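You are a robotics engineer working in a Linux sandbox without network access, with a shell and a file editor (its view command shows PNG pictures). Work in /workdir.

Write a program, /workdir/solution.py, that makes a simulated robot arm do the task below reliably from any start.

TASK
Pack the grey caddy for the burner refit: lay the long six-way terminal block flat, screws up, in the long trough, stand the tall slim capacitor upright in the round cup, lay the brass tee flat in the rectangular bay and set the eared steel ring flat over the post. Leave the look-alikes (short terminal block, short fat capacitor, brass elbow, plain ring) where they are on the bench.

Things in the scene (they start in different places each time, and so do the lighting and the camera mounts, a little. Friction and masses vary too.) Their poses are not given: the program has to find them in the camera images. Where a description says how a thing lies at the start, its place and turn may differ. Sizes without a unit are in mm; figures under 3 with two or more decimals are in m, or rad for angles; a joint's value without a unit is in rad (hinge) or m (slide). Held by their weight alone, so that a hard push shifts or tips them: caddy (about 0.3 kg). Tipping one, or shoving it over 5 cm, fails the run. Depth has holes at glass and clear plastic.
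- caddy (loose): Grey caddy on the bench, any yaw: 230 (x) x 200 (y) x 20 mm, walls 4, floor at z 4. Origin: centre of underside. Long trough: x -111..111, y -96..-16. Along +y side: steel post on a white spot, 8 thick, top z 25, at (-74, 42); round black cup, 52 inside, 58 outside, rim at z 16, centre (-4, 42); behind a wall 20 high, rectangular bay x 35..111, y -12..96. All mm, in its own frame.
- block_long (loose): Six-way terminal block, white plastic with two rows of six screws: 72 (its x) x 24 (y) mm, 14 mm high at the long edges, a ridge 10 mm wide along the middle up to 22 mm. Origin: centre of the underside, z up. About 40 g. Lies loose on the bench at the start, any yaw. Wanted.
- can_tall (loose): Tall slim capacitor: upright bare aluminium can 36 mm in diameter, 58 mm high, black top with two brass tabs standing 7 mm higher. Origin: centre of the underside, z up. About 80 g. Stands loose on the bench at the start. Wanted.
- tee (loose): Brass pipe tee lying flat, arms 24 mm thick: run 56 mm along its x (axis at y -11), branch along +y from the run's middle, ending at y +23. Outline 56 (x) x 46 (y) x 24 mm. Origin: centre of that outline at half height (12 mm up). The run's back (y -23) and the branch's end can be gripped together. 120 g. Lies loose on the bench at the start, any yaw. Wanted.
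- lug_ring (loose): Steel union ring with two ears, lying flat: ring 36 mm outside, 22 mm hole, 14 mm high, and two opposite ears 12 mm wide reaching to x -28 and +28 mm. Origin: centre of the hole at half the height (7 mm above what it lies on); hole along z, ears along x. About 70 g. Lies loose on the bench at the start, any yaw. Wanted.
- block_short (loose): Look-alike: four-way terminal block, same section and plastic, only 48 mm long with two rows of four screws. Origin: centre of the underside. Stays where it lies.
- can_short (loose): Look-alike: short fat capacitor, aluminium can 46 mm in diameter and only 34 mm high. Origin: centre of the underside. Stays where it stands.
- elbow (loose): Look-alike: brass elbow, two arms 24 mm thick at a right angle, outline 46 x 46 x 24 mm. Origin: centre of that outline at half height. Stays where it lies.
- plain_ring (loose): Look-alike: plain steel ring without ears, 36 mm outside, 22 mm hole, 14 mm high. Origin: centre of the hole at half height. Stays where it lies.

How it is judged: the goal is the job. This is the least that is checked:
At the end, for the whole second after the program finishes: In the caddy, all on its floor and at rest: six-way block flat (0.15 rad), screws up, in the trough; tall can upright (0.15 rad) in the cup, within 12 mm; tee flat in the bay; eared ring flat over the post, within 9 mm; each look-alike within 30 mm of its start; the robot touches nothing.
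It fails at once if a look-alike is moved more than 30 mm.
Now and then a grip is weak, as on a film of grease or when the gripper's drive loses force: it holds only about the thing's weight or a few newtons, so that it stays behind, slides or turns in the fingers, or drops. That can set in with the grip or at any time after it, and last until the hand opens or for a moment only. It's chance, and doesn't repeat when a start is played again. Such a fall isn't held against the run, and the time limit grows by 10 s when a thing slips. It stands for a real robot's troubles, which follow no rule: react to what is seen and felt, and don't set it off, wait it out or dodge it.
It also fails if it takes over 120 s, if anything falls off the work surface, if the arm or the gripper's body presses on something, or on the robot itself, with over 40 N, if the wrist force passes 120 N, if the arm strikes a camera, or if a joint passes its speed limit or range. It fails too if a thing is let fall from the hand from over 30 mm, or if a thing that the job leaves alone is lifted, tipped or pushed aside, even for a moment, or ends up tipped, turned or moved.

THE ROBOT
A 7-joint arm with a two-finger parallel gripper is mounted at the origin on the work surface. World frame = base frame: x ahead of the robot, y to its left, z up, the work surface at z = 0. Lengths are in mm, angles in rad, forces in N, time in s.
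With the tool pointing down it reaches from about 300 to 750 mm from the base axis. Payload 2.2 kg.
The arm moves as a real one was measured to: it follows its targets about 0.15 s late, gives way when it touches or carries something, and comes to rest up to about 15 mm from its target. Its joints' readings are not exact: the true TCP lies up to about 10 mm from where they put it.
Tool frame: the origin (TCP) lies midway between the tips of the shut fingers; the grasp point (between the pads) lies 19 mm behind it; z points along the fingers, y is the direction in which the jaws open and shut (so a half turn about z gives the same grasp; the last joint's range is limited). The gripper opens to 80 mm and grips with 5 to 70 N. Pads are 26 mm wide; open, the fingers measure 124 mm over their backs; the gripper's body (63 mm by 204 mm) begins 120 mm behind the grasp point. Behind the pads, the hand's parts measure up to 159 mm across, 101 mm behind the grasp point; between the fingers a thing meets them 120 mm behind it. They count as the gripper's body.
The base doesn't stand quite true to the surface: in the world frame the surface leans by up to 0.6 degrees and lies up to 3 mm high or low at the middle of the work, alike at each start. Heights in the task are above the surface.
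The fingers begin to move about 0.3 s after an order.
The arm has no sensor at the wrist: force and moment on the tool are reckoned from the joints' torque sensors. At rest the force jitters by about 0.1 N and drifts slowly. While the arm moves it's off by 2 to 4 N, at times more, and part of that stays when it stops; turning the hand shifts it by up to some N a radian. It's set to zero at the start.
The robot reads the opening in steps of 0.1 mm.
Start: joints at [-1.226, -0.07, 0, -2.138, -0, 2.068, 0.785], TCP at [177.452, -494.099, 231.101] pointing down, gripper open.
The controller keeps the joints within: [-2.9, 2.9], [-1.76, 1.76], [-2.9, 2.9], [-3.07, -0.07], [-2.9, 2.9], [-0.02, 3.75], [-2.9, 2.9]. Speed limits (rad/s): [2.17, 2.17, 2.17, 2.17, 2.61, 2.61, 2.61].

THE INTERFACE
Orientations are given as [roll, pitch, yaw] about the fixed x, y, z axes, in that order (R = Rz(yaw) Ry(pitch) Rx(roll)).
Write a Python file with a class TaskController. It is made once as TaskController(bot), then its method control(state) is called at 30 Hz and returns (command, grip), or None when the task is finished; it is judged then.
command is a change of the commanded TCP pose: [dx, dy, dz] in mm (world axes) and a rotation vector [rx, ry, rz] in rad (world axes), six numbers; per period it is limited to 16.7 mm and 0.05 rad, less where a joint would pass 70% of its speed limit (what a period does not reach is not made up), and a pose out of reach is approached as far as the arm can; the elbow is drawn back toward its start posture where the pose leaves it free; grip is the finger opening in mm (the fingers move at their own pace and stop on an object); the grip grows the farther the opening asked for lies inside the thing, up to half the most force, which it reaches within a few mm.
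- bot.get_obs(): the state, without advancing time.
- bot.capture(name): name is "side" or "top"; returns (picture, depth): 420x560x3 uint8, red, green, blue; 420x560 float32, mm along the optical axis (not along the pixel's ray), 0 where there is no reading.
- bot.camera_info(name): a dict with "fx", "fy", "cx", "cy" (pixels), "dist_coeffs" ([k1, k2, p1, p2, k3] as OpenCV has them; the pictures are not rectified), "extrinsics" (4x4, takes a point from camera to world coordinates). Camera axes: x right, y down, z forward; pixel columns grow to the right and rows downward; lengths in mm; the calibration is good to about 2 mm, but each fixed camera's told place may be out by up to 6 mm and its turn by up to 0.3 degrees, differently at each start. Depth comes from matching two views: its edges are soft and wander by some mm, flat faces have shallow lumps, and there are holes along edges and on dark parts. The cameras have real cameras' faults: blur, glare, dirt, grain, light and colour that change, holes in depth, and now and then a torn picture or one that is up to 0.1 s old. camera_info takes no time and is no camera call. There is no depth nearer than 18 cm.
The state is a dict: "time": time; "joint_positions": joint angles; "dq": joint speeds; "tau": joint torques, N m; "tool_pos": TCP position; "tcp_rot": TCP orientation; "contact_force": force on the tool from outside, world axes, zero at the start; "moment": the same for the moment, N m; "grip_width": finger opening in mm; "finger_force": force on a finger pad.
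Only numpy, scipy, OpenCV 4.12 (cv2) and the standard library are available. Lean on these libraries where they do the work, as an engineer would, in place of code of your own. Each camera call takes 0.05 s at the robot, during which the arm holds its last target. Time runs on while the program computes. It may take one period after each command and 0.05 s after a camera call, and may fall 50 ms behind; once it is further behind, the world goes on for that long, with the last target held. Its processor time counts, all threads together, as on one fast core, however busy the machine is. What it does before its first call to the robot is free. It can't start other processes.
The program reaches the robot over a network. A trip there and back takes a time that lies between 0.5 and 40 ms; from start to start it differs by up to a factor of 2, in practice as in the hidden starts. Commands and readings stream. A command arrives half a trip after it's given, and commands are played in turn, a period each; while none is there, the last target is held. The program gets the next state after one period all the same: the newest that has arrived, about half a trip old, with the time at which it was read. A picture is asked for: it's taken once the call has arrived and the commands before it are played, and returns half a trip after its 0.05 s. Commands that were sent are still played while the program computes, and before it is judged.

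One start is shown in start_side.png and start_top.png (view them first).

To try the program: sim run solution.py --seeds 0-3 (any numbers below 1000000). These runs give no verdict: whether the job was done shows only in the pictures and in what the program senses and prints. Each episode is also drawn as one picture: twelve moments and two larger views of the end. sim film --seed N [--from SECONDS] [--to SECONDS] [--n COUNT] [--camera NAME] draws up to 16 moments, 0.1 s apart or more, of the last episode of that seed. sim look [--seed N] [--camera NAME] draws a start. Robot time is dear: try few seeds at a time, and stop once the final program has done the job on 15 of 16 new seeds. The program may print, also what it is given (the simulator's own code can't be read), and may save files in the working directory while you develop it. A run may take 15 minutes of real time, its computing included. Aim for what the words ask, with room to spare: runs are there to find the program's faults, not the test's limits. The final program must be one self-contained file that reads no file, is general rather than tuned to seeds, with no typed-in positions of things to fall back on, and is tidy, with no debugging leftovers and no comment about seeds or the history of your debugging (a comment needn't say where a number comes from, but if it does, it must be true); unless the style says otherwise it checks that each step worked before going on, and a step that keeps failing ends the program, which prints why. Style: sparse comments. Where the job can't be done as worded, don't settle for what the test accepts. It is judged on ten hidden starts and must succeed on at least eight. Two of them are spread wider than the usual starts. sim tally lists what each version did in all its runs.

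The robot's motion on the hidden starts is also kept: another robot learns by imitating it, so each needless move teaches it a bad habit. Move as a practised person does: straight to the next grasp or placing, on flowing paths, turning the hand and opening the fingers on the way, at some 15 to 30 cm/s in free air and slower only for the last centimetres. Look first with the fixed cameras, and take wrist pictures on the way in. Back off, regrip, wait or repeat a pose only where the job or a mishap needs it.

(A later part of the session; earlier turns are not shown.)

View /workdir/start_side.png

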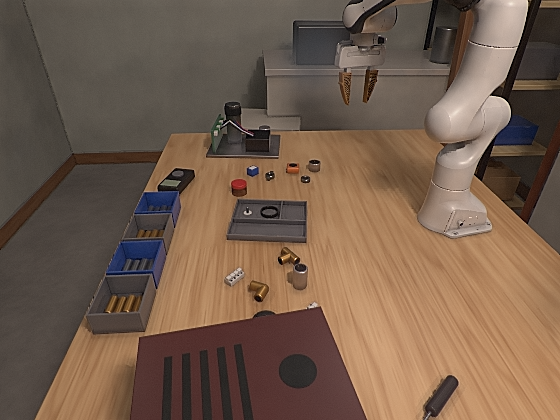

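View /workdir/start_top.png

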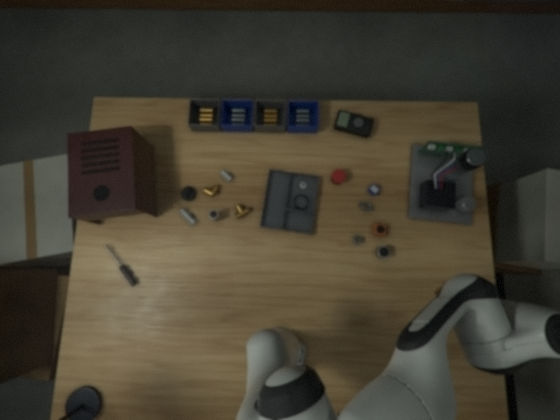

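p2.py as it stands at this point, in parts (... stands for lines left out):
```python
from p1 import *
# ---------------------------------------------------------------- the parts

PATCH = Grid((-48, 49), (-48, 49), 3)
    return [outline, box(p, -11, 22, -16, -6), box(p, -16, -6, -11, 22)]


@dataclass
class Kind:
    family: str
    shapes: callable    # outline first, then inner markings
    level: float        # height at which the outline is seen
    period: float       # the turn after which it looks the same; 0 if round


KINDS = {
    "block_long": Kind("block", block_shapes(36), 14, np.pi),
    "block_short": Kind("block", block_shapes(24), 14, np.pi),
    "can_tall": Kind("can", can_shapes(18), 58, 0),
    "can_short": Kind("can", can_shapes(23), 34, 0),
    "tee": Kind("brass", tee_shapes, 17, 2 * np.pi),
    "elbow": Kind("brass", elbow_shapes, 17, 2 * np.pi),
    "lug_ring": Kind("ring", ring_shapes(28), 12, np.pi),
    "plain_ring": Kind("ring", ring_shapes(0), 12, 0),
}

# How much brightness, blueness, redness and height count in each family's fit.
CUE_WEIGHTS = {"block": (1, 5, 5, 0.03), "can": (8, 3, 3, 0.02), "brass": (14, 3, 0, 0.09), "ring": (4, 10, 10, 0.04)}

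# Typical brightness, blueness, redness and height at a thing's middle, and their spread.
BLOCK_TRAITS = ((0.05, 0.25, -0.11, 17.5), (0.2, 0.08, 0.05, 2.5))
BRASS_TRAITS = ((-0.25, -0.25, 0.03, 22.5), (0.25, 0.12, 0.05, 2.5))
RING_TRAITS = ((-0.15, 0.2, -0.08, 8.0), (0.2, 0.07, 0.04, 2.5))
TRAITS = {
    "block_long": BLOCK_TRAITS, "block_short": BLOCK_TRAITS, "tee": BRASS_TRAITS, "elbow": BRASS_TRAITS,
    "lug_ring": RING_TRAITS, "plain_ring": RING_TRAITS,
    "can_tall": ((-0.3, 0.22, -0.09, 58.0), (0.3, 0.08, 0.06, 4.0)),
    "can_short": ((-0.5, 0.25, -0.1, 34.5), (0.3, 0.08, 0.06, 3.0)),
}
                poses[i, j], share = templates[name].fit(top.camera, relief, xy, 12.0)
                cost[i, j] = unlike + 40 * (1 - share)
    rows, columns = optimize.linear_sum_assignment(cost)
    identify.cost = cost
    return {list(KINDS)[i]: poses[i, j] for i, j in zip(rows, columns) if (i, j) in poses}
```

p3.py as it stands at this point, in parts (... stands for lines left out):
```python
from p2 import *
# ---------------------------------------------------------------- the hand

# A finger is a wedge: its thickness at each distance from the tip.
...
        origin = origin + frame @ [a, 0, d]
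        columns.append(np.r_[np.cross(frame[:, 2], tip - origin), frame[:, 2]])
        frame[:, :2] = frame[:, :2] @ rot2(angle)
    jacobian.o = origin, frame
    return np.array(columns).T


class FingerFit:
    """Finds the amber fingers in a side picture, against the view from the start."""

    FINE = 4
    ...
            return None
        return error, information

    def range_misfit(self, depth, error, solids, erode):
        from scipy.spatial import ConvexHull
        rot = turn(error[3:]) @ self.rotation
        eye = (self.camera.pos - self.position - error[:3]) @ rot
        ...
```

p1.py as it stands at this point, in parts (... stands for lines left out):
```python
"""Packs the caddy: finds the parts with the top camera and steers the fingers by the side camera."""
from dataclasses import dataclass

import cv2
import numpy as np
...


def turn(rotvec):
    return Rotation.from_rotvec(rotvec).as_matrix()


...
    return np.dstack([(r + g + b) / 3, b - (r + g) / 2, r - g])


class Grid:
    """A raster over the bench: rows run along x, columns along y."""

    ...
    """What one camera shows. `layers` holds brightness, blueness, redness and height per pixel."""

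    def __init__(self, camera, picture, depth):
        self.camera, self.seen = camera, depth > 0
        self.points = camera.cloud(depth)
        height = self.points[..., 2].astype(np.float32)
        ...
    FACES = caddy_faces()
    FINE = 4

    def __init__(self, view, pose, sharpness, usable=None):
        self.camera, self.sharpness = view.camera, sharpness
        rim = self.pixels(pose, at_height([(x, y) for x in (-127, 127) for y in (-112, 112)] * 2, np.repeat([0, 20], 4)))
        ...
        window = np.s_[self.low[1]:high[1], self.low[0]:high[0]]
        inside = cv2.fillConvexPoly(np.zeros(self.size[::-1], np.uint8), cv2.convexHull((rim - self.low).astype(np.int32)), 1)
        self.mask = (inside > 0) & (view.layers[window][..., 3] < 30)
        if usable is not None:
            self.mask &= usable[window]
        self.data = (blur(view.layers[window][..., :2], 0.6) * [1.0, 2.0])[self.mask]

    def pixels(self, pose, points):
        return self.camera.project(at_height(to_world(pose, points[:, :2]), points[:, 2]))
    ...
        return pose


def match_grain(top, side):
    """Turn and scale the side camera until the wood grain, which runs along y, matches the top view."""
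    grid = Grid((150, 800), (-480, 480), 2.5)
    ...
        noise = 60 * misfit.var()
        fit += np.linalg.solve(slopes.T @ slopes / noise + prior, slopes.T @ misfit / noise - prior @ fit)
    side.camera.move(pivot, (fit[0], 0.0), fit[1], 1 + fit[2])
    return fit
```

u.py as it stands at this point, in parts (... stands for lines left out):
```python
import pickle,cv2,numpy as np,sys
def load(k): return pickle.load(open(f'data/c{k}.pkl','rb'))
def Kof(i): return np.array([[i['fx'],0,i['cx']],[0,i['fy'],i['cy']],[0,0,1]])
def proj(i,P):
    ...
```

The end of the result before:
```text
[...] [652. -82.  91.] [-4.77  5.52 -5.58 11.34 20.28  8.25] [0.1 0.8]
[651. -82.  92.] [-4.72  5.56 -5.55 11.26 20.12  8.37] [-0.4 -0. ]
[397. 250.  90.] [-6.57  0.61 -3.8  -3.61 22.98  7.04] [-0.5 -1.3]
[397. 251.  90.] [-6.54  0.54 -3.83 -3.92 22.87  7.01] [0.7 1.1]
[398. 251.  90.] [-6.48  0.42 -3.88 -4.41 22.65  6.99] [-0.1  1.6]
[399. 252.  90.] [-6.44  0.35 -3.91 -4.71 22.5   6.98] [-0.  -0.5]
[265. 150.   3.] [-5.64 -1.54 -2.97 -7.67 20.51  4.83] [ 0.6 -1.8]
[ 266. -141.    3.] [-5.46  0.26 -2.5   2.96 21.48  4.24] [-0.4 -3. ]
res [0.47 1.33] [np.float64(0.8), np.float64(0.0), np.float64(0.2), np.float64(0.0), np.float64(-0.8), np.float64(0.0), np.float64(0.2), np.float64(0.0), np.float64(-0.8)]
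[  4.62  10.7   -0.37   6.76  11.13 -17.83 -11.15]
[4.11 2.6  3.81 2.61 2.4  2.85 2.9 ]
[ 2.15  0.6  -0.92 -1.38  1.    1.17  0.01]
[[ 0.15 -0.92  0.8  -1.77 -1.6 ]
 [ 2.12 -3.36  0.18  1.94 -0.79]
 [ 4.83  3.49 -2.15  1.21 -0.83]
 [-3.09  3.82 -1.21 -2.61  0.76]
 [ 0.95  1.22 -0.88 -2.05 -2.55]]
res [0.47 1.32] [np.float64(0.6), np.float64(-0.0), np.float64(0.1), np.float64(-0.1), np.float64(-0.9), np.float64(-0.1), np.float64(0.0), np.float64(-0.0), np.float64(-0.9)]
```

```bash
cd /workdir; mkdir -p src; python3 - <<'E'
p1=open('p1.py').read();p2=open('p2.py').read();p3=open('p3.py').read()
p2=p2.replace('from p1 import *\n','').replace('    identify.cost = cost\n','')
p3=p3.replace('from p2 import *\n','').replace('    jacobian.o = origin, frame\n','')
p3=p3[:p3.index('\n    def range_misfit')]
open('src/a.py','w').write(p1);open('src/b.py','w').write(p2);open('src/c.py','w').write(p3)
E
cat > src/c.py <<'E'
# ---------------------------------------------------------------- the hand

# A finger is a wedge: its thickness at each distance from the tip.
FINGER_RISE = np.array([0.0, 6.0, 31.0, 56.0, 86.0, 120.0])
FINGER_THICKNESS = np.array([0.7, 3.2, 16.8, 26.4, 37.4, 38.2])
BODY_CORNERS = np.array([(x * half, y * 102.0, z) for half, z in ((16, -112), (24, -137), (32, -215))
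                         for x in (-1, 1) for y in (-1, 1)])

# Denavit-Hartenberg rows of the arm: a, d and alpha in quarter turns.
LINKS = [(0, 333, 0), (0, 0, -1), (0, 316, 1), (82.5, 0, 1), (-82.5, 384, -1), (0, 0, 1), (88, 0, 1)]
JOINT_SPEEDS = np.array([2.17, 2.17, 2.17, 2.17, 2.61, 2.61, 2.61])
# This arm's true joint angles less their readings, calibrated from finger pictures and bench touches.
JOINT_OFFSETS = np.array([2.8, 8.5, 1.5, 3.7, 11.1, -16.8, -11.1]) / 1000


def finger_corners(opening):
    """Corners of both fingers' outline in the tool frame."""
    profile = np.r_[np.c_[FINGER_THICKNESS, -FINGER_RISE], [[0.6, 0], [0.6, -120]]]
    return np.array([[(x, side * (opening / 2 + y), z) for y, z in profile for x in (-12.1, 12.1)] for side in (-1, 1)])


def jacobian(joints, tip):
    """How the tip moves and turns with each joint."""
    origin, frame, origins, axes = np.zeros(3), np.eye(3), [], []
    for angle, (a, d, alpha) in zip(joints, LINKS):
        frame = frame @ [[1, 0, 0], [0, 1 - abs(alpha), -alpha], [0, alpha, 1 - abs(alpha)]]
        origin = origin + frame @ [a, 0, d]
        origins.append(origin)
        axes.append(frame[:, 2].copy())
        frame[:, :2] = frame[:, :2] @ rot2(angle)
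    return np.hstack([np.cross(axes, tip - np.array(origins)), axes]).T


def yellowness(picture):
    r, _, b = cv2.split(picture)
    return (r - b) / (r + b + 12)


class FingerFit:
    """Finds the amber fingers in a side picture, against the view from the start."""

    FINE = 4
    STEPS = np.array([1.0, 1.0, 1.0, 0.02, 0.02, 0.04])
    PRIOR = np.diag(1 / np.array([10, 10, 10, 0.02, 0.02, 0.02]) ** 2)

    def __init__(self, side, picture, hand, opening, moved):
        """`moved` lists corner sets, in the bench frame, of things that differ from the start."""
        self.camera, self.hand = side.camera, hand
        self.corners = finger_corners(opening)
        uv = self.camera.project(hand.apply(self.corners)).reshape(-1, 2)
        self.low = np.clip(uv.min(0).astype(int) - 12, 0, [540, 400])
        high = np.clip(uv.max(0).astype(int) + 13, self.low + 20, [560, 420])
        self.size = high - self.low
        window = np.s_[self.low[1]:high[1], self.low[0]:high[0]]
        self.picture, self.backdrop = blur(picture[window], 0.8), blur(side.picture[window], 0.8)
        distance = np.linalg.norm(side.points[window] - self.camera.pos, axis=-1)
        front = side.seen[window] & (distance < np.linalg.norm(hand.pos - self.camera.pos) - 30)
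        hidden = front | ~side.seen[window] & ndimage.binary_dilation(front, iterations=5)
        hidden |= self.cover([hand.apply(BODY_CORNERS), *moved]) > 0.1
        self.usable = ~ndimage.binary_dilation(hidden, iterations=2)

    def cover(self, solids):
        canvas = np.zeros(self.size[::-1] * self.FINE, np.uint8)
        for solid in solids:
            uv = (self.camera.project(solid) - self.low + 0.5) * self.FINE - 0.5
            cv2.fillConvexPoly(canvas, cv2.convexHull(np.round(uv * 16).astype(np.int32)), 255, shift=4)
        return cv2.resize(canvas, tuple(self.size), interpolation=cv2.INTER_AREA) / np.float32(255)

    def draw(self, error):
        return blur(self.cover(self.hand.nudged(error).apply(self.corners)), 1.2)

    def search(self, share):
        image, backdrop = yellowness(self.picture), yellowness(self.backdrop)
        backdrop += np.median((image - backdrop)[self.usable & (share < 0.05)])
        amber = np.percentile(image[self.usable & (share > 0.5)], 70)
        gain = (np.minimum((image - backdrop) ** 2, 0.05) - np.minimum((image - amber) ** 2, 0.05)) * self.usable
        score = cv2.matchTemplate(gain.astype(np.float32), share[7:-7, 7:-7], cv2.TM_CCORR)
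        shift = np.array(cv2.minMaxLoc(score)[3]) - 7.0
        pitch = (self.hand.pos - self.camera.pos) @ self.camera.rot[:, 2] / self.camera.focal[0]
        return np.r_[self.camera.rot[:, :2] @ shift * pitch, 0, 0, 0]

    def solve(self):
        """Information matrix and vector of the hand's pose error, or None if the fingers are not seen."""
        share = self.draw(np.zeros(6))
        if (self.usable & (share > 0.5)).sum() < max(0.2 * share.sum(), 80) or not (self.usable & (share < 0.05)).any():
            return None
        error = self.search(share)
        for step in range(5):
            share = self.draw(error)
            inner, outer = self.usable & (share > 0.8), self.usable & (share < 0.03)
            band = self.usable & (share > 0.03) & (share < 0.97)
            if inner.sum() < 15 or band.sum() < 40:
                return None
            if step % 2 == 0:
                # This mix of the colours is zero on the fingers however they are lit.
                ratio = np.median(self.picture[inner][:, 2] / (self.picture[inner][:, 0] + 1))
                image, backdrop = (p[..., 2] - ratio * p[..., 0] for p in (self.picture, self.backdrop))
                backdrop *= masked_blur(image * backdrop, outer, 3) / (masked_blur(backdrop**2, outer, 3) + 1e-3)
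                changes = np.stack([self.draw(error + s) - self.draw(error - s) for s in np.diag(self.STEPS)], -1)
            misfit = image[band] - (1 - share[band]) * backdrop[band]
            slopes = -changes[band] / (2 * self.STEPS) * backdrop[band, None]
            noise = max(1.5 * np.median(abs(misfit)), 1.0)
            weight = 1 / (1 + (misfit / (2 * noise)) ** 2) / (4 * noise) ** 2
            information = slopes.T @ (slopes * weight[:, None])
            error = error + np.linalg.solve(information + self.PRIOR, slopes.T @ (misfit * weight) - self.PRIOR @ error)
        if np.median(backdrop[band]) < 1.5 * noise:
            return None
        return information, (information + self.PRIOR) @ error


class HandEye:
    """Kalman filter for where the hand is as the cameras see it.

    The state is the seven joint offsets, then the shift, turn and scale of the cameras' frame.
    """

    def __init__(self):
        self.state = np.r_[JOINT_OFFSETS, np.zeros(5)]
        self.covariance = np.diag(np.r_[[0.0015] * 7, 4.0, 4.0, 0.5, 0.003, 0.003] ** 2)
        self.sightings = 0

    def read(self, state):
        """The hand's pose by the joint readings, and how the filter's state displaces it."""
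        tip = np.asarray(state["tool_pos"], float)
        told = Pose(BENCH_TILT @ tip + BENCH_SHIFT, BENCH_TILT @ Rotation.from_euler("xyz", state["tcp_rot"]).as_matrix())
        x, y = told.pos[:2] - [500, 0]
        frame = np.zeros((6, 5))
        frame[:3] = [[1, 0, 0, -y, x], [0, 1, 0, x, y], [0, 0, 1, 0, 0]]
        return told, np.hstack([jacobian(state["joint_positions"], tip), frame])

    def update(self, effect, information, evidence, ray):
        scatter = np.diag(np.array([0.7, 0.9, 0.9, 0.015, 0.015, 0.03]) ** 2)
        scatter[:3, :3] += 15.0**2 * np.outer(ray, ray)
        soften = np.linalg.inv(np.eye(6) + information @ (scatter + effect @ self.covariance @ effect.T))
        precision, pull = soften @ information, soften @ evidence
        if pull @ np.linalg.solve(precision + 1e-9 * np.eye(6), pull) > 25:
            return False
        gain = self.covariance @ effect.T
        self.state = self.state + gain @ pull
        self.covariance = self.covariance - gain @ precision @ gain.T
        self.sightings += 1
        return True


E
cat > src/d.py <<'E'
# ---------------------------------------------------------------- planning

FLOOR = 4.0
MAP = Grid((160, 900), (-640, 640), 2)


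@dataclass
class Grasp:
    jaw: float          # direction of the jaws in the part's frame
    centre: tuple       # in the part's frame
    width: float
    tip: float          # height of the fingertips above the part's underside
    turns: tuple        # the part's yaws in the caddy that leave the fingers room
    cost: float = 0.0


@dataclass
class Job:
    height: float
    slot: tuple         # where the part's origin goes, in the caddy's frame
    guard: float        # height above the floor of what it must pass on its way in
    grasps: list


ALONG, ACROSS = (0, np.pi), (np.pi / 2, -np.pi / 2)
JOBS = {
    "block_long": Job(22, (0, -56), 16, [Grasp(np.pi / 2, (x, 0), 24, 3, ALONG, abs(x) / 8) for x in (0, -12, 12)]),
    "can_tall": Job(65, CUP, 12, [Grasp(jaw, (0, 0), 36, 20, tuple(np.arange(12) * np.pi / 6))
                                  for jaw in np.arange(12) * np.pi / 12]),
    "tee": Job(24, (73, 42), 16, [Grasp(np.pi / 2, (0, 0), 46, 3, ALONG), Grasp(0, (0, -10), 56, 3, ACROSS, 3)]),
    "lug_ring": Job(14, POST, 21, [Grasp(np.pi / 2, (0, 0), 36, 2.5, ALONG), Grasp(0, (0, 0), 56, 2.5, ACROSS, 4)]),
}
LOOK_ALIKE_HEIGHTS = {"block_short": 22, "can_short": 41, "elbow": 24, "plain_ring": 14}
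OUTLINES = {name: (lambda xy: xy[kind.shapes(xy)[0]])(Grid((-40, 41), (-40, 41), 1).xy) for name, kind in KINDS.items()}


def hull_of(name, height):
    """Corners of a part, in its own frame."""
    rim = cv2.approxPolyDP(cv2.convexHull(OUTLINES[name].astype(np.float32)), 1.0, True)[:, 0]
    return np.vstack([at_height(rim, 0.0), at_height(rim, float(height))])


def hand_points(opening):
    """Points on the fingers, between them and on the body, in the tool frame."""
    rise = np.r_[0:60:6, 60:121:15]
    back = opening / 2 + np.interp(rise, FINGER_RISE, FINGER_THICKNESS) + 1
    fingers = [(x, share * y, -z) for y, z in zip(back, rise) for x in (-13, 0, 13) for share in (-1, -0.7, 0.7, 1)]
    body = [(x * half, y, -z) for half, z in ((24, 137), (28, 165), (32, 195), (32, 225))
            for x in (-1, 0, 1) for y in (-104, -50, 0, 50, 104)]
    return np.array(fingers + body)


def downward(jaw, pitch=0.0, roll=0.0):
    """The tool pointing down with its jaws along `jaw`, leaned about them (pitch) or across them (roll)."""
    return Rotation.from_euler("ZXYX", [jaw + np.pi / 2, np.pi, pitch, roll]).as_matrix()


def wrist_angle(hand):
    """About where the last joint stands."""
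    return wrap(np.arctan2(hand.pos[1], hand.pos[0]) - np.arctan2(hand.rot[1, 0], hand.rot[0, 0]) + np.pi / 4)


def overreach(hand):
    wrist = hand.pos - 419 * hand.rot[:, 2]
    return max(np.hypot(np.hypot(*wrist[:2]) - 88, wrist[2] - 333) - 690, 0)


def cells(xy):
    index = np.clip(np.round((xy - MAP.origin) / MAP.step).astype(int), 0, np.array(MAP.shape) - 1)
    return index[..., 0], index[..., 1]


class Obstacles:
    """Sideways distance to whatever stands higher than a point."""

    LEVELS = np.array([1.0, 12, 18, 27, 36, 47, 58, 72, 100, 130, 160, 185, 205, 230])

    def __init__(self, heights):
        self.distance = np.array([cv2.distanceTransform((heights <= level).astype(np.uint8), cv2.DIST_L2, 3)
                                  for level in self.LEVELS])

    def clearance(self, points):
        level = np.maximum(np.searchsorted(self.LEVELS, points[..., 2], "right") - 1, 0)
        return float(self.distance[(level, *cells(points[..., :2]))].min()) * MAP.step - 1


class Scene:
    def __init__(self, top, relief, caddy, parts):
        self.caddy, self.parts = caddy, parts
        height = blur(top.layers[..., 3], 0.7)
        solid = (height > 8) | (height > 4.5) & (abs(relief[..., 1] - relief[..., 2]) > 0.15)
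        arm = ndimage.binary_dilation(top.layers[..., 3] > 215, iterations=4)
        points = top.points[ndimage.binary_opening(solid, np.ones((2, 2))) & top.seen & ~arm]
        points = points[box(points, 164, 896, -636, 636) & ~box(to_local(caddy, points[:, :2]), -126, 126, -111, 111)]
        known = np.zeros(MAP.shape, np.uint8)
        for name, pose in parts.items():
            known[cells(to_world(pose, OUTLINES[name]))] = 1
        known = cv2.dilate(known, cv2.getStructuringElement(cv2.MORPH_ELLIPSE, (13, 13)))
        points = points[known[cells(points[:, :2])] == 0]
        self.fixed = np.zeros(MAP.shape, np.float32)
        np.maximum.at(self.fixed, cells(points[:, :2]), points[:, 2] + 2)
        self.fixed = cv2.morphologyEx(self.fixed, cv2.MORPH_CLOSE, np.ones((5, 5)))
        for name, height in LOOK_ALIKE_HEIGHTS.items():
            if name in parts:
                self.fixed[cells(to_world(parts[name], OUTLINES[name]))] = height
        self.base = dict.fromkeys(JOBS, 0.0)

    def solid(self, name):
        return Pose.flat(self.parts[name], self.base[name]).apply(hull_of(name, JOBS[name].height))

    def obstacles(self, without=None):
        heights = self.fixed.copy()
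        heights[cells(to_world(self.caddy, circle(CUP, 28, 150)))] = 16
        for a, b in WALLS:
            heights[cells(to_world(self.caddy, Grid((a[0] - 1, b[0] + 2), (a[1] - 1, b[1] + 2), 1).xy))] = 20
        for name, job in JOBS.items():
            if name != without:
                heights[cells(to_world(self.parts[name], OUTLINES[name]))] = self.base[name] + job.height
        return Obstacles(heights)


@dataclass
class Plan:
    name: str
    grasp: Grasp
    pick: Pose
    place: Pose
    target: np.ndarray
    opening: float
    room: float
    cost: float


def plan_transfer(scene, name, hand, obstacles):
    """The cheapest grasp and placing; the hand leans only where an upright one has no room."""
    job, pose, base = JOBS[name], scene.parts[name], scene.base[name]
    leans = [(0, 0)], [(p, r) for p in (0, -0.25, 0.25, -0.45, 0.45) for r in (0, -0.14, 0.14, -0.26, 0.26) if p or r]
    points = {w + gap: hand_points(w + gap) for w in {g.width for g in job.grasps} for gap in (12, 14, 20)}
    best = None
    for options in leans:
        for grasp, (pitch, roll), gap, flip in product(job.grasps, options, (20, 14), (0, np.pi)):
            if roll and name != "block_long":
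                continue
            opening = grasp.width + gap
            rot = downward(pose[2] + grasp.jaw + flip, pitch, roll)
            tip = max(grasp.tip, 2 + 13 * abs(np.sin(pitch)) + opening / 2 * abs(np.sin(roll)))
            squeeze = at_height(to_world(pose, grasp.centre), base + tip + 8)
            pick = Pose(squeeze - 8 * rot[:, 2] / rot[2, 2], rot)
            room = min(obstacles.clearance(pick.backed(d).apply(points[opening])) for d in ((0, 25) if pitch or roll else (0,)))
            cost = (grasp.cost + 2 * max(12 - room, 0) + 6 * max(4 - room, 0) + (20 - gap) / 2 + 14 * abs(pitch) + 40 * abs(roll)
                    + abs(wrist_angle(pick) - wrist_angle(hand)) + overreach(pick))
            if abs(wrist_angle(pick)) > 2.6 or best and cost > best.cost:
                continue
            held = Pose.flat(pose, base).inverse() @ pick
            for yaw in grasp.turns:
                target = np.r_[to_world(scene.caddy, job.slot), scene.caddy[2] + yaw]
                place = Pose.flat(target, FLOOR) @ held
                total = cost + abs(wrist_angle(place) - wrist_angle(pick)) + overreach(place)
                if abs(wrist_angle(place)) > 2.6 or best and total > best.cost:
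                    continue
                total += 2 * max(6 - obstacles.clearance(place.apply(points[grasp.width + 12])), 0)
                if best is None or total < best.cost:
                    best = Plan(name, grasp, pick, place, target, opening, room, total)
        if best and best.cost < 12:
            break
    return best


def route(start, goal, lift, drop, height):
    """Poses along an arch: up by `lift`, across at `height` while the hand turns, then down by `drop`."""
    corners = [start.pos + lift * max(height - start.pos[2], 0) / lift[2], goal.pos + drop * max(height - goal.pos[2], 0) / drop[2]]
    span = corners[1] - corners[0]
    length = np.linalg.norm(span) + 1e-6
    u = np.linspace(0, 1, 16)[:, None]
    rise, fall = corners[0] - start.pos, corners[1] - goal.pos
    if np.linalg.norm(fall) < 1:
        corners[1] = goal.pos + 0
    bend = min(0.4 * length, 90) * span / length
    before, after = (v * min(1, 45 / (np.linalg.norm(v) + 1e-6)) for v in (rise, fall))
    points = np.vstack([start.pos, corners[0] - (1 - u) ** 2 * before + u**2 * bend,
                        corners[1] - (1 - u) ** 2 * bend - u**2 * after, goal.pos])
    along = np.r_[0, np.cumsum(np.linalg.norm(np.diff(points, axis=0), axis=1) + 1e-6)]
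    steps = np.linspace(0, along[-1], max(int(along[-1] / 3), 12))
    points = np.stack([np.interp(steps, along, points[:, k]) for k in range(3)], 1)
    share = np.clip((steps - along[4]) / (along[-4] - along[4]), 0, 1)
    share = (share + share**2 * (3 - 2 * share)) / 2
    angles = np.array([Rotation.from_matrix(p.rot @ np.diag([1, -1, -1])).as_euler("ZYX") for p in (start, goal)])
    for row, p in zip(angles, (start, goal)):
        row[0] = np.arctan2(p.pos[1], p.pos[0]) + np.pi / 4 - wrist_angle(p)
    rots = Rotation.from_euler("ZYX", angles[0] + share[:, None] * (angles[1] - angles[0])).as_matrix() @ np.diag([1, -1, -1])
    return points, rots


def clear_route(start, goal, obstacles, body):
    """The lowest arch on which `body`, points in the tool frame, passes everything with room to spare."""
    lift, drop = -start.rot[:, 2], -goal.rot[:, 2]
    lowest = max(goal.pos[2] + 25, min(start.pos[2] + 45, 70))
    for height in np.arange(lowest, 260, 12):
        points, rots = route(start, goal, lift, drop, height)
        sunk = points[:, None] + body @ rots.transpose(0, 2, 1) - [0, 0, 10]
        away = np.minimum(*(np.linalg.norm(np.cross(points - p.pos, p.rot[:, 2]), axis=1) for p in (start, goal)))
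        if all(obstacles.clearance(sunk[part]) > need for part, need in ((away > 25, 12), (away > 8, 2)) if part.any()):
            break
    return points, rots


E
cat > src/e.py <<'E'
# ---------------------------------------------------------------- motion

PERIOD = 1 / 30
LAG = 0.19
CRUISE, ACCELERATION, CREEP = 290.0, 800.0, 35.0


class Mishap(Exception):
    """Something went wrong that a fresh look and another try may mend."""


class Arm:
    """Keeps the hand on a moving reference pose. Methods that take time are generators of commands."""

    def __init__(self, state):
        self.eye = HandEye()
        self.sense(state)
        self.reference, self.sent = self.hand, self.told
        self.offset = self.effect @ self.eye.state
        self.trim = np.zeros(6)
        self.history = deque([(self.time, self.reference)], 30)
        self.grip, self.holding, self.speed = 80.0, None, 0.0

    def sense(self, state):
        self.time, self.width, self.squeeze = state["time"], state["grip_width"], state["finger_force"]
        self.force = np.asarray(state["contact_force"], float)
        self.told, self.effect = self.eye.read(state)
        self.hand = self.told.nudged(self.effect @ self.eye.state)

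    def expected(self):
        """Where the lagging hand should be by now, and how fast it should be moving."""
        older, newer = self.history[0], self.history[-1]
        for entry in self.history:
            if entry[0] > self.time - LAG:
                newer = entry
                break
            older = entry
        span = max(newer[0] - older[0], PERIOD / 2)
        change = newer[1].minus(older[1])
        return older[1].nudged(change * np.clip((self.time - LAG - older[0]) / span, 0, 1)), change / span

    def tick(self, reference=None, correct=True):
        """One period. While `correct`, the trim works off what friction and load leave of the error."""
        self.reference = reference or self.reference
        self.history.append((self.time, self.reference))
        error = np.zeros(6)
        if correct:
            wanted, velocity = self.expected()
            error = wanted.minus(self.hand)
            for part, brisk in ((np.s_[:3], 50.0), (np.s_[3:], 0.15)):
                v = velocity[part]
                error[part] -= v * (v @ error[part]) / (v @ v + brisk**2)
            error = np.clip(error, -ERROR_LIMIT, ERROR_LIMIT)
            calm = 1 / (1 + (np.linalg.norm(velocity[:2]) / 80) ** 2)
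            self.trim = np.clip(self.trim + (1.0 + 2.2 * calm) * PERIOD * error, -4 * ERROR_LIMIT, 4 * ERROR_LIMIT)
            self.push = 0.45 * error
        self.offset += 0.3 * (self.effect @ self.eye.state - self.offset)
        step = self.reference.nudged(self.trim + self.push - self.offset).minus(self.sent)
        step /= max(1, np.linalg.norm(step[:3]) / 16, np.linalg.norm(step[3:]) / 0.049)
        self.sent = self.sent.nudged(step)
        yield np.r_[BENCH_TILT.T @ step[:3], BENCH_TILT.T @ step[3:]], self.grip
        if self.holding and self.width < self.holding - 4:
            self.holding = None
            raise Mishap("it slipped from the fingers")

    def wait(self, seconds, correct=True):
        self.speed = 0.0
        for _ in range(round(seconds / PERIOD)):
            yield from self.tick(correct=correct)

    def follow(self, points, rots, final_speed=0.0, opening=None):
        """Run along a route; the fingers go to `opening` once the hand is clear of its start."""
        steps = np.c_[np.diff(points, axis=0), Rotation.from_matrix(rots[1:] @ rots[:-1].transpose(0, 2, 1)).as_rotvec()]
        lengths = np.linalg.norm(steps[:, :3], axis=1) + 1e-6
        along = np.r_[0, np.cumsum(lengths)]
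        heading = steps / lengths[:, None]
        bend = ndimage.gaussian_filter1d(np.linalg.norm(np.gradient(heading[:, :3], axis=0), axis=1) / lengths, 2)
        limit = np.minimum(np.sqrt(ACCELERATION / (bend + 1e-9)), 1.4 / (np.linalg.norm(heading[:, 3:], axis=1) + 1e-9))
        limit = np.r_[np.minimum(limit, CRUISE), max(final_speed, 10)]
        for k in reversed(range(len(lengths))):
            limit[k] = min(limit[k], np.sqrt(limit[k + 1] ** 2 + 1.4 * ACCELERATION * lengths[k]))
        done, k = 0.0, 0
        while done < along[-1]:
            strain = abs(np.linalg.pinv(self.effect[:, :7]) @ heading[k] / JOINT_SPEEDS).max()
            self.speed = min(self.speed + ACCELERATION * PERIOD, np.interp(done, along, limit), 0.58 / (strain + 1e-9))
            done = min(done + self.speed * PERIOD, along[-1])
            k = min(np.searchsorted(along, done) - 1, len(lengths) - 1)
            if opening and np.linalg.norm(self.hand.pos - points[0]) > 25:
                self.grip = opening
            yield from self.tick(Pose(points[k], rots[k]).nudged(steps[k] * (done - along[k]) / lengths[k]))
        self.grip = opening or self.grip

    def sideways(self, goal, axis):
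        return np.linalg.norm(np.cross(goal.pos - self.hand.pos, axis))

    def settle(self, tolerance, patience):
        self.speed = 0.0
        start = self.time
        while self.time - start < patience:
            before = self.hand.pos
            yield from self.tick()
            if np.linalg.norm(self.reference.pos - self.hand.pos) < tolerance and np.linalg.norm(self.hand.pos - before) < 0.5:
                break

    def descend(self, goal, axis, gate, tolerance, press):
        """Move along `axis` to `goal`, entering the last `gate` mm only when in line.

        Stops early on a force over `press`; returns how far the hand is short of the goal.
        """
        left = (goal.pos - self.reference.pos) @ axis
        forces = deque([self.force[2]], 12)
        start, arrived = self.time, None
        while True:
            short = (goal.pos - self.hand.pos) @ axis
            forces.append(self.force[2])
            if self.force[2] - np.median(forces) > press and short < gate + 20:
                self.speed = 0.0
                self.history.clear()
                yield from self.tick(goal.nudged(np.r_[-short * axis, 0, 0, 0]), correct=False)
                return short
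            wanted = min(90, 22 + 2.5 * left)
            if short > gate and self.time - start < 1.5:
                lined_up = np.clip(2 - self.sideways(goal, axis) / tolerance, 0, 1)
                wanted = min(wanted, max(lined_up * wanted, 5 * (left - gate - 2)))
            self.speed = min(self.speed + ACCELERATION * PERIOD, wanted)
            left = max(left - self.speed * PERIOD, 0)
            if left == 0:
                arrived = arrived or self.time
                if short < 1.2 or self.time - arrived > 0.6:
                    self.speed = 0.0
                    return short
            yield from self.tick(goal.nudged(np.r_[-left * axis, 0, 0, 0]))


ERROR_LIMIT = np.array([8, 8, 8, 0.04, 0.04, 0.04])
DOWN = np.array([0.0, 0.0, -1.0])


class TaskController:
    def __init__(self, bot):
        self.bot = bot
        self.templates = {name: Template(kind) for name, kind in KINDS.items()}
        self.arm = self.script = None
        self.moved = []

    def control(self, state):
        if self.arm is None:
            self.arm, self.script = Arm(state), self.run()
        self.arm.sense(state)
        try:
            return next(self.script, None)
        except Failure as reason:
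            print(f"Stopped: {reason}.")
            return None

    def run(self):
        self.survey()
        waiting = list(JOBS)
        while waiting:
            plan, obstacles = self.choose(waiting)
            try:
                yield from self.pick(plan, obstacles)
                yield from self.place(plan, obstacles)
            except Mishap as mishap:
                print(f"{plan.name}: {mishap}")
                yield from self.arm.wait(0.5)
                yield from self.stand_clear()
                self.lost()
            waiting.remove(plan.name)
        yield from self.stand_clear()
        self.lost()

    def lost(self):
        pass

    def frames(self, name, count):
        return merge_frames([self.bot.capture(name) for _ in range(count)])

    def survey(self):
        views = []
        for name, count, trust in (("top", 6, 0.35), ("side", 3, 0.85)):
            camera = Camera(self.bot.camera_info(name))
            picture, depth = self.frames(name, count)
            camera.level(depth, trust)
            views.append(View(camera, picture, depth))
        self.top, self.side = views
        caddy = caddy_from_above(self.top, rough_caddy(self.top))
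        match_grain(self.top, self.side)
        aside = CaddyFit(self.side, caddy, 0.8).refine(caddy, 6)
        shift = (caddy - aside)[:2] * [0.4, 1.0]
        self.side.camera.move(aside[:2], shift)
        caddy = aside + [*shift, 0]
        relief = relief_of(self.top, caddy)
        parts = identify(self.top, relief, self.templates)
        missing = [name for name in JOBS if name not in parts]
        if missing:
            raise Failure("cannot find " + ", ".join(missing))
        self.scene = Scene(self.top, relief, caddy, parts)
        self.arm.sense(self.bot.get_obs())

    def choose(self, waiting):
        """The nearest part that has room for the fingers."""
        hand, options = self.arm.reference, []

        def remoteness(name):
            unsure = name == "lug_ring" and not self.arm.eye.sightings
            return np.linalg.norm(self.scene.parts[name][:2] - hand.pos[:2]) + 200 * unsure

        for name in sorted(waiting, key=remoteness):
            obstacles = self.scene.obstacles(without=name)
            plan = plan_transfer(self.scene, name, hand, obstacles)
            if plan and plan.room >= 6:
                return plan, obstacles
            options += [(plan, obstacles)] if plan else []
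        if not options:
            raise Failure("no way to grasp " + ", ".join(waiting))
        return max(options, key=lambda option: option[0].room)

    def sight_fingers(self, *solids):
        """Take a side picture of the resting hand and correct its pose by it."""
        arm = self.arm
        before = arm.hand.pos
        picture = self.bot.capture("side")[0]
        arm.sense(self.bot.get_obs())
        if np.linalg.norm(arm.hand.pos - before) > 2.5:
            return
        found = FingerFit(self.side, picture, arm.hand, arm.width, [*self.moved, *solids]).solve()
        if found:
            ray = arm.hand.pos - self.side.camera.pos
            arm.eye.update(arm.effect, *found, ray / np.linalg.norm(ray))

    def pick(self, plan, obstacles):
        arm, job = self.arm, JOBS[plan.name]
        axis = plan.pick.rot[:, 2]
        gate = job.height - plan.grasp.tip + 3
        above = plan.pick.backed(gate + 12)
        first = arm.eye.sightings < 2
        yield from arm.follow(*clear_route(arm.reference, above, self.scene.obstacles(), hand_points(plan.opening)),
                              final_speed=0 if first else 70, opening=plan.opening)
        if first:
            yield from arm.settle(4, 0.5)
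            for _ in range(2):
                self.sight_fingers()
                yield from arm.tick()
        short = yield from arm.descend(plan.pick, axis, gate, 2.5, 9)
        if short > 4:
            raise Mishap("the fingers met something on the way down")
        arm.grip = plan.grasp.width - 12
        yield from arm.tick(correct=False)
        self.moved.append(self.scene.solid(plan.name))
        self.sight_fingers()
        start = arm.time
        while arm.squeeze < 20 and arm.time - start < 1.3:
            yield from arm.tick(correct=False)
        if arm.squeeze < 20 or abs(arm.width - plan.grasp.width) > 4:
            raise Mishap(f"the grip is wrong ({arm.width:.0f} mm, {arm.squeeze:.0f} N)")
        arm.holding = arm.width

    def place(self, plan, obstacles):
        arm, job, scene = self.arm, JOBS[plan.name], self.scene
        # The jaws centre the part; along the pads it stays where the hand met it.
        load = plan.pick.inverse().apply(scene.solid(plan.name))
        miss = (plan.pick.pos - arm.hand.pos) @ plan.pick.rot * [1, 0, 1]
        goal = Pose(plan.place.apply(-miss), plan.place.rot)
        gate = job.guard + 3
        above = goal.nudged([0, 0, gate + 12, 0, 0, 0])
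        yield from arm.follow(*clear_route(arm.reference, above, obstacles, np.vstack([hand_points(arm.width), load])), final_speed=70)
        short = yield from arm.descend(goal.nudged([0, 0, -0.7, 0, 0, 0]), DOWN, gate, 2.0, 6)
        if short > 5:
            print("early contact", short)
        arm.holding, arm.grip = None, plan.grasp.width + 12
        yield from arm.tick(correct=False)
        scene.parts[plan.name], scene.base[plan.name] = plan.target, FLOOR
        self.moved.append(scene.solid(plan.name))
        self.sight_fingers()
        start = arm.time
        while arm.width < plan.grasp.width + 6 and arm.time - start < 1.2:
            yield from arm.tick(correct=False)

    def stand_clear(self):
        """Move to where the arm hides nothing of the caddy from above."""
        arm = self.arm
        bearing = np.arctan2(self.scene.caddy[1], self.scene.caddy[0]) - 0.8
        pos = at_height(430 * np.array([np.cos(bearing), np.sin(bearing)]), 130.0)
        goal = Pose(pos, downward(bearing - np.pi / 4 - np.clip(wrist_angle(arm.reference), -2.5, 2.5)))
        yield from arm.follow(*clear_route(arm.reference, goal, self.scene.obstacles(), hand_points(arm.width)))
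        yield from arm.wait(0.2)
E
python3 - <<'E'
s=open('src/a.py').read()
s=s.replace("from dataclasses import dataclass\n","from collections import deque\nfrom dataclasses import dataclass\nfrom itertools import product\n")
s=s.replace("class Grid:",'''@dataclass
class Pose:
    pos: np.ndarray
    rot: np.ndarray

    @staticmethod
    def flat(pose, z):
        """From (x, y, yaw) and a height."""
        return Pose(at_height(pose[:2], z), turn([0, 0, pose[2]]))

    def apply(self, points):
        return points @ self.rot.T + self.pos

    def inverse(self):
        return Pose(-self.pos @ self.rot, self.rot.T)

    def __matmul__(self, other):
        return Pose(self.apply(other.pos), self.rot @ other.rot)

    def nudged(self, change):
        return Pose(self.pos + change[:3], turn(change[3:]) @ self.rot)

    def minus(self, other):
        return np.r_[self.pos - other.pos, Rotation.from_matrix(self.rot @ other.rot.T).as_rotvec()]

    def backed(self, distance):
        return Pose(self.pos - distance * self.rot[:, 2], self.rot)


class Grid:''')
s=s.replace("    return Rotation.from_rotvec(rotvec).as_matrix()","    return cv2.Rodrigues(np.array(rotvec, float))[0]")
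s=s.replace("self.camera, self.seen = camera, depth > 0","self.camera, self.picture, self.seen = camera, picture, depth > 0")
s=s.replace("def __init__(self, view, pose, sharpness, usable=None):","def __init__(self, view, pose, sharpness, brightness=1.0):")
s=s.replace("""        if usable is not None:
            self.mask &= usable[window]
        self.data = (blur(view.layers[window][..., :2], 0.6) * [1.0, 2.0])[self.mask]
""","""        self.data = blur(view.layers[window][..., :3], 0.6)[self.mask] @ [[brightness, 0], [0, 1.5], [0, -1.5]]
""")
s=s.replace("def match_grain",'''def caddy_from_above(top, rough):
    """Shadows mislead the blurred top view, so this goes by the outline's colour and the white spot."""
    pose = CaddyFit(top, rough, 1.5, brightness=0.0).refine(rough, 5)
    bright = top.layers[..., 0].copy()
    xy = Grid((-24, 25), (-24, 25), 2).xy
    spot = blur(disc(xy, 14) & ~disc(xy, 4), 2.5)[disc(xy, 24)]
    spot -= spot.mean()
    post = to_world(pose, POST)
    seen, _ = polish(lambda c: -top.camera.sample(bright, xy + c, 4.0)[disc(xy, 24)] @ spot, post, 2.0)
    return pose + [*(0.4 * np.clip(seen - post, -5, 5)), 0]


def match_grain''').replace("    return fit\n","")
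open('src/a.py','w').write(s)
s=open('src/e.py').read()
s=s.replace("self.trim = np.zeros(6)","self.trim, self.push = np.zeros(6), np.zeros(6)")
open('src/e.py','w').write(s)
E
cat > src/dev.py <<'E'


import pickle, os
class _Bot:
    def __init__(s,b,log): s.b,s.log=b,log
    def get_obs(s): return s.b.get_obs()
    def camera_info(s,n):
        s.log[n+'_info']=s.b.camera_info(n); return s.log[n+'_info']
    def capture(s,n):
        r=s.b.capture(n); s.log['caps'].append((n,s.b.get_obs(),r)); return r
_Base=TaskController
class TaskController(_Base):
    def __init__(s,bot):
        s.log=dict(caps=[],ticks=[],sight=[],plans=[],ev=[]); super().__init__(_Bot(bot,s.log)); s.raw=bot
        np.set_printoptions(suppress=True,precision=1,linewidth=170)
    def control(s,st):
        try: r=super().control(st)
        except Exception:
            import traceback; traceback.print_exc(); r=None
        a=s.arm; s.log['ticks'].append((st,a.reference.pos,a.hand.pos,a.reference.minus(a.hand),a.trim.copy(),a.grip,a.holding))
        if r is None or (len(s.log['ticks'])%900==0 and False):
            s.log['final']={n:[s.raw.capture(n) for _ in range(k)] for n,k in(('top',3),('side',3))}
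            if hasattr(s,'scene'): s.log['caddy']=s.scene.caddy; s.log['parts']=s.scene.parts; s.log['cams']={n:(v.camera.rot,v.camera.pos,v.camera.depth_scale) for n,v in(('top',s.top),('side',s.side))}
            k=0
            while True:
                try: f=open(f'data/r{k}.pkl','xb');break
                except FileExistsError:k+=1
            pickle.dump(s.log,f);f.close();print('log',k,'eye',(a.eye.state-np.r_[JOINT_OFFSETS,np.zeros(5)])*np.r_[[1e3]*7,1,1,1,1e3,1e3],a.eye.sightings)
        return r
    def pick(s,p,o):
        s.log['ev'].append((s.arm.time,'pick',p.name))
        print(f'{s.arm.time:.1f} {p.name} at',p.pick.pos,f'w{p.grasp.width} open{p.opening} room {p.room:.0f} cost {p.cost:.0f} lean {np.degrees(np.arccos(-p.pick.rot[2,2].clip(-1,1))):.0f} q7 {wrist_angle(p.pick):.1f}>{wrist_angle(p.place):.1f}')
        yield from super().pick(p,o)
        print(f'   {s.arm.time:.1f} gripped {s.arm.width:.1f} {s.arm.squeeze:.0f}N off',s.arm.hand.minus(p.pick)*[1,1,1,100,100,100])
    def place(s,p,o):
        s.log['ev'].append((s.arm.time,'place',p.name))
        yield from super().place(p,o)
        print(f'   {s.arm.time:.1f} placed off',s.arm.hand.minus(s.arm.reference)*[1,1,1,100,100,100],s.arm.hand.pos)
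    def sight_fingers(s,*a):
        e=s.arm.eye;x0=e.state.copy();n=e.sightings
        super().sight_fingers(*a)
        s.log['sight'].append((len(s.log['caps'])-1,list(s.moved)+list(a),e.sightings>n,s.arm.effect@(e.state-x0)))
    def lost(s):
        s.frames('top',4);s.frames('side',2)
E
cat > mk.sh <<'E'
cd /workdir
python3 - <<'P'
s='\n\n\n'.join(open(f'src/{n}.py').read().strip('\n') for n in 'abcde')+'\n'
open('solution.py','w').write(s);open('dev.py','w').write(s+open('src/dev.py').read())
P
E
sh mk.sh
cat > t8.py <<'E'
from solution import *
import pickle,time,sys
from multiprocessing import Pool
np.set_printoptions(suppress=True,precision=1,linewidth=170)
class B:
    def __init__(s,k):s.d=pickle.load(open(f'data/c{k}.pkl','rb'));s.n=0
    def capture(s,n):s.n+=1;return s.d[n][s.n%len(s.d[n])]
    def camera_info(s,n):return s.d[n+'_info']
    def get_obs(s):return s.d['st']
def one(k):
    b=B(k);c=TaskController(b);c.arm=Arm(b.get_obs());t=time.process_time();c.survey();out=f'{k} {time.process_time()-t:.1f}s '
    w=list(JOBS);pl=[];fx=c.scene.obstacles().distance[0]==0
    while w:
        t=time.process_time();p,o=c.choose(w);w.remove(p.name);job=JOBS[p.name]
        r1=clear_route(c.arm.reference,p.pick.backed(job.height-p.grasp.tip+15),c.scene.obstacles(),hand_points(p.opening));t=time.process_time()-t
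        r2=clear_route(p.pick,p.place.nudged([0,0,job.guard+15,0,0,0]),o,np.vstack([hand_points(p.grasp.width),p.pick.inverse().apply(c.scene.solid(p.name))]))
        out+=f'| {p.name[:3]} w{p.grasp.width}+{p.opening-p.grasp.width} r{p.room:.0f} c{p.cost:.0f} l{np.degrees(np.arccos(-p.pick.rot[2,2].clip(-1,1))):.0f} h{r1[0][len(r1[0])//2,2]:.0f},{r2[0][:,2].max():.0f} {t:.2f}s '
        c.arm.reference=p.place;c.scene.parts[p.name]=p.target;c.scene.base[p.name]=4;pl.append(p)
    im=cv2.cvtColor((fx*(80+c.scene.fixed.clip(0,175))).astype(np.uint8),cv2.COLOR_GRAY2BGR)
    for p in pl:
        for h,col in((p.pick,(0,255,0)),(p.place,(0,255,255))):
            P=h.apply(hand_points(p.opening));im[cells(P[P[:,2]<30,:2])]=col
        im[cells(P[:0,:2])]=0;P=p.pick.apply(hand_points(p.opening));im[cells(P[P[:,2]>135,:2])]=(0,0,255)
    return out,im[::-1,::-1]
if __name__=='__main__':
  A=Pool(4).map(one,range(36))
  for a in A:print(a[0])
  I=[A[i][1] for i in(0,4,7,10,11,15,20,22,24,30,32,33)]
  cv2.imwrite('o.png',np.vstack([np.hstack(I[i:i+3]) for i in(0,3,6,9)]))
E
export OMP_NUM_THREADS=1 OPENBLAS_NUM_THREADS=1; python3 t8.py
```

View /workdir/o.png

```text
multiprocessing.pool.RemoteTraceback: 
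"""
Traceback (most recent call last):
  File "/workdir/t8.py", line 14, in one
    t=time.process_time();p,o=c.choose(w);w.remove(p.name);job=JOBS[p.name]
                              ~~~~~~~~^^^
  File "/workdir/solution.py", line 1058, in choose
    plan = plan_transfer(self.scene, name, hand, obstacles)
  File "/workdir/solution.py", line 786, in plan_transfer
    rot = downward(pose[2] + grasp.jaw + flip, pitch, roll)
  File "/workdir/solution.py", line 696, in downward
    return Rotation.from_euler("ZXYX", [jaw + np.pi / 2, np.pi, pitch, roll]).as_matrix()
           ~~~~~~~~~~~~~~~~~~~^^^^^^^^^^^^^^^^^^^^^^^^^^^^^^^^^^^^^^^^^^^^^^^
  File "scipy/spatial/transform/_rotation.pyx", line 1413, in scipy.spatial.transform._rotation.Rotation.from_euler
ValueError: Expected axis specification to be a non-empty string of upto 3 characters, got ZXYX
"""

The above exception was the direct cause of the following exception:

Traceback (most recent call last):
  File "/workdir/t8.py", line 26, in <module>
    A=Pool(4).map(one,range(36))
ValueError: Expected axis specification to be a non-empty string of upto 3 characters, got ZXYX
```

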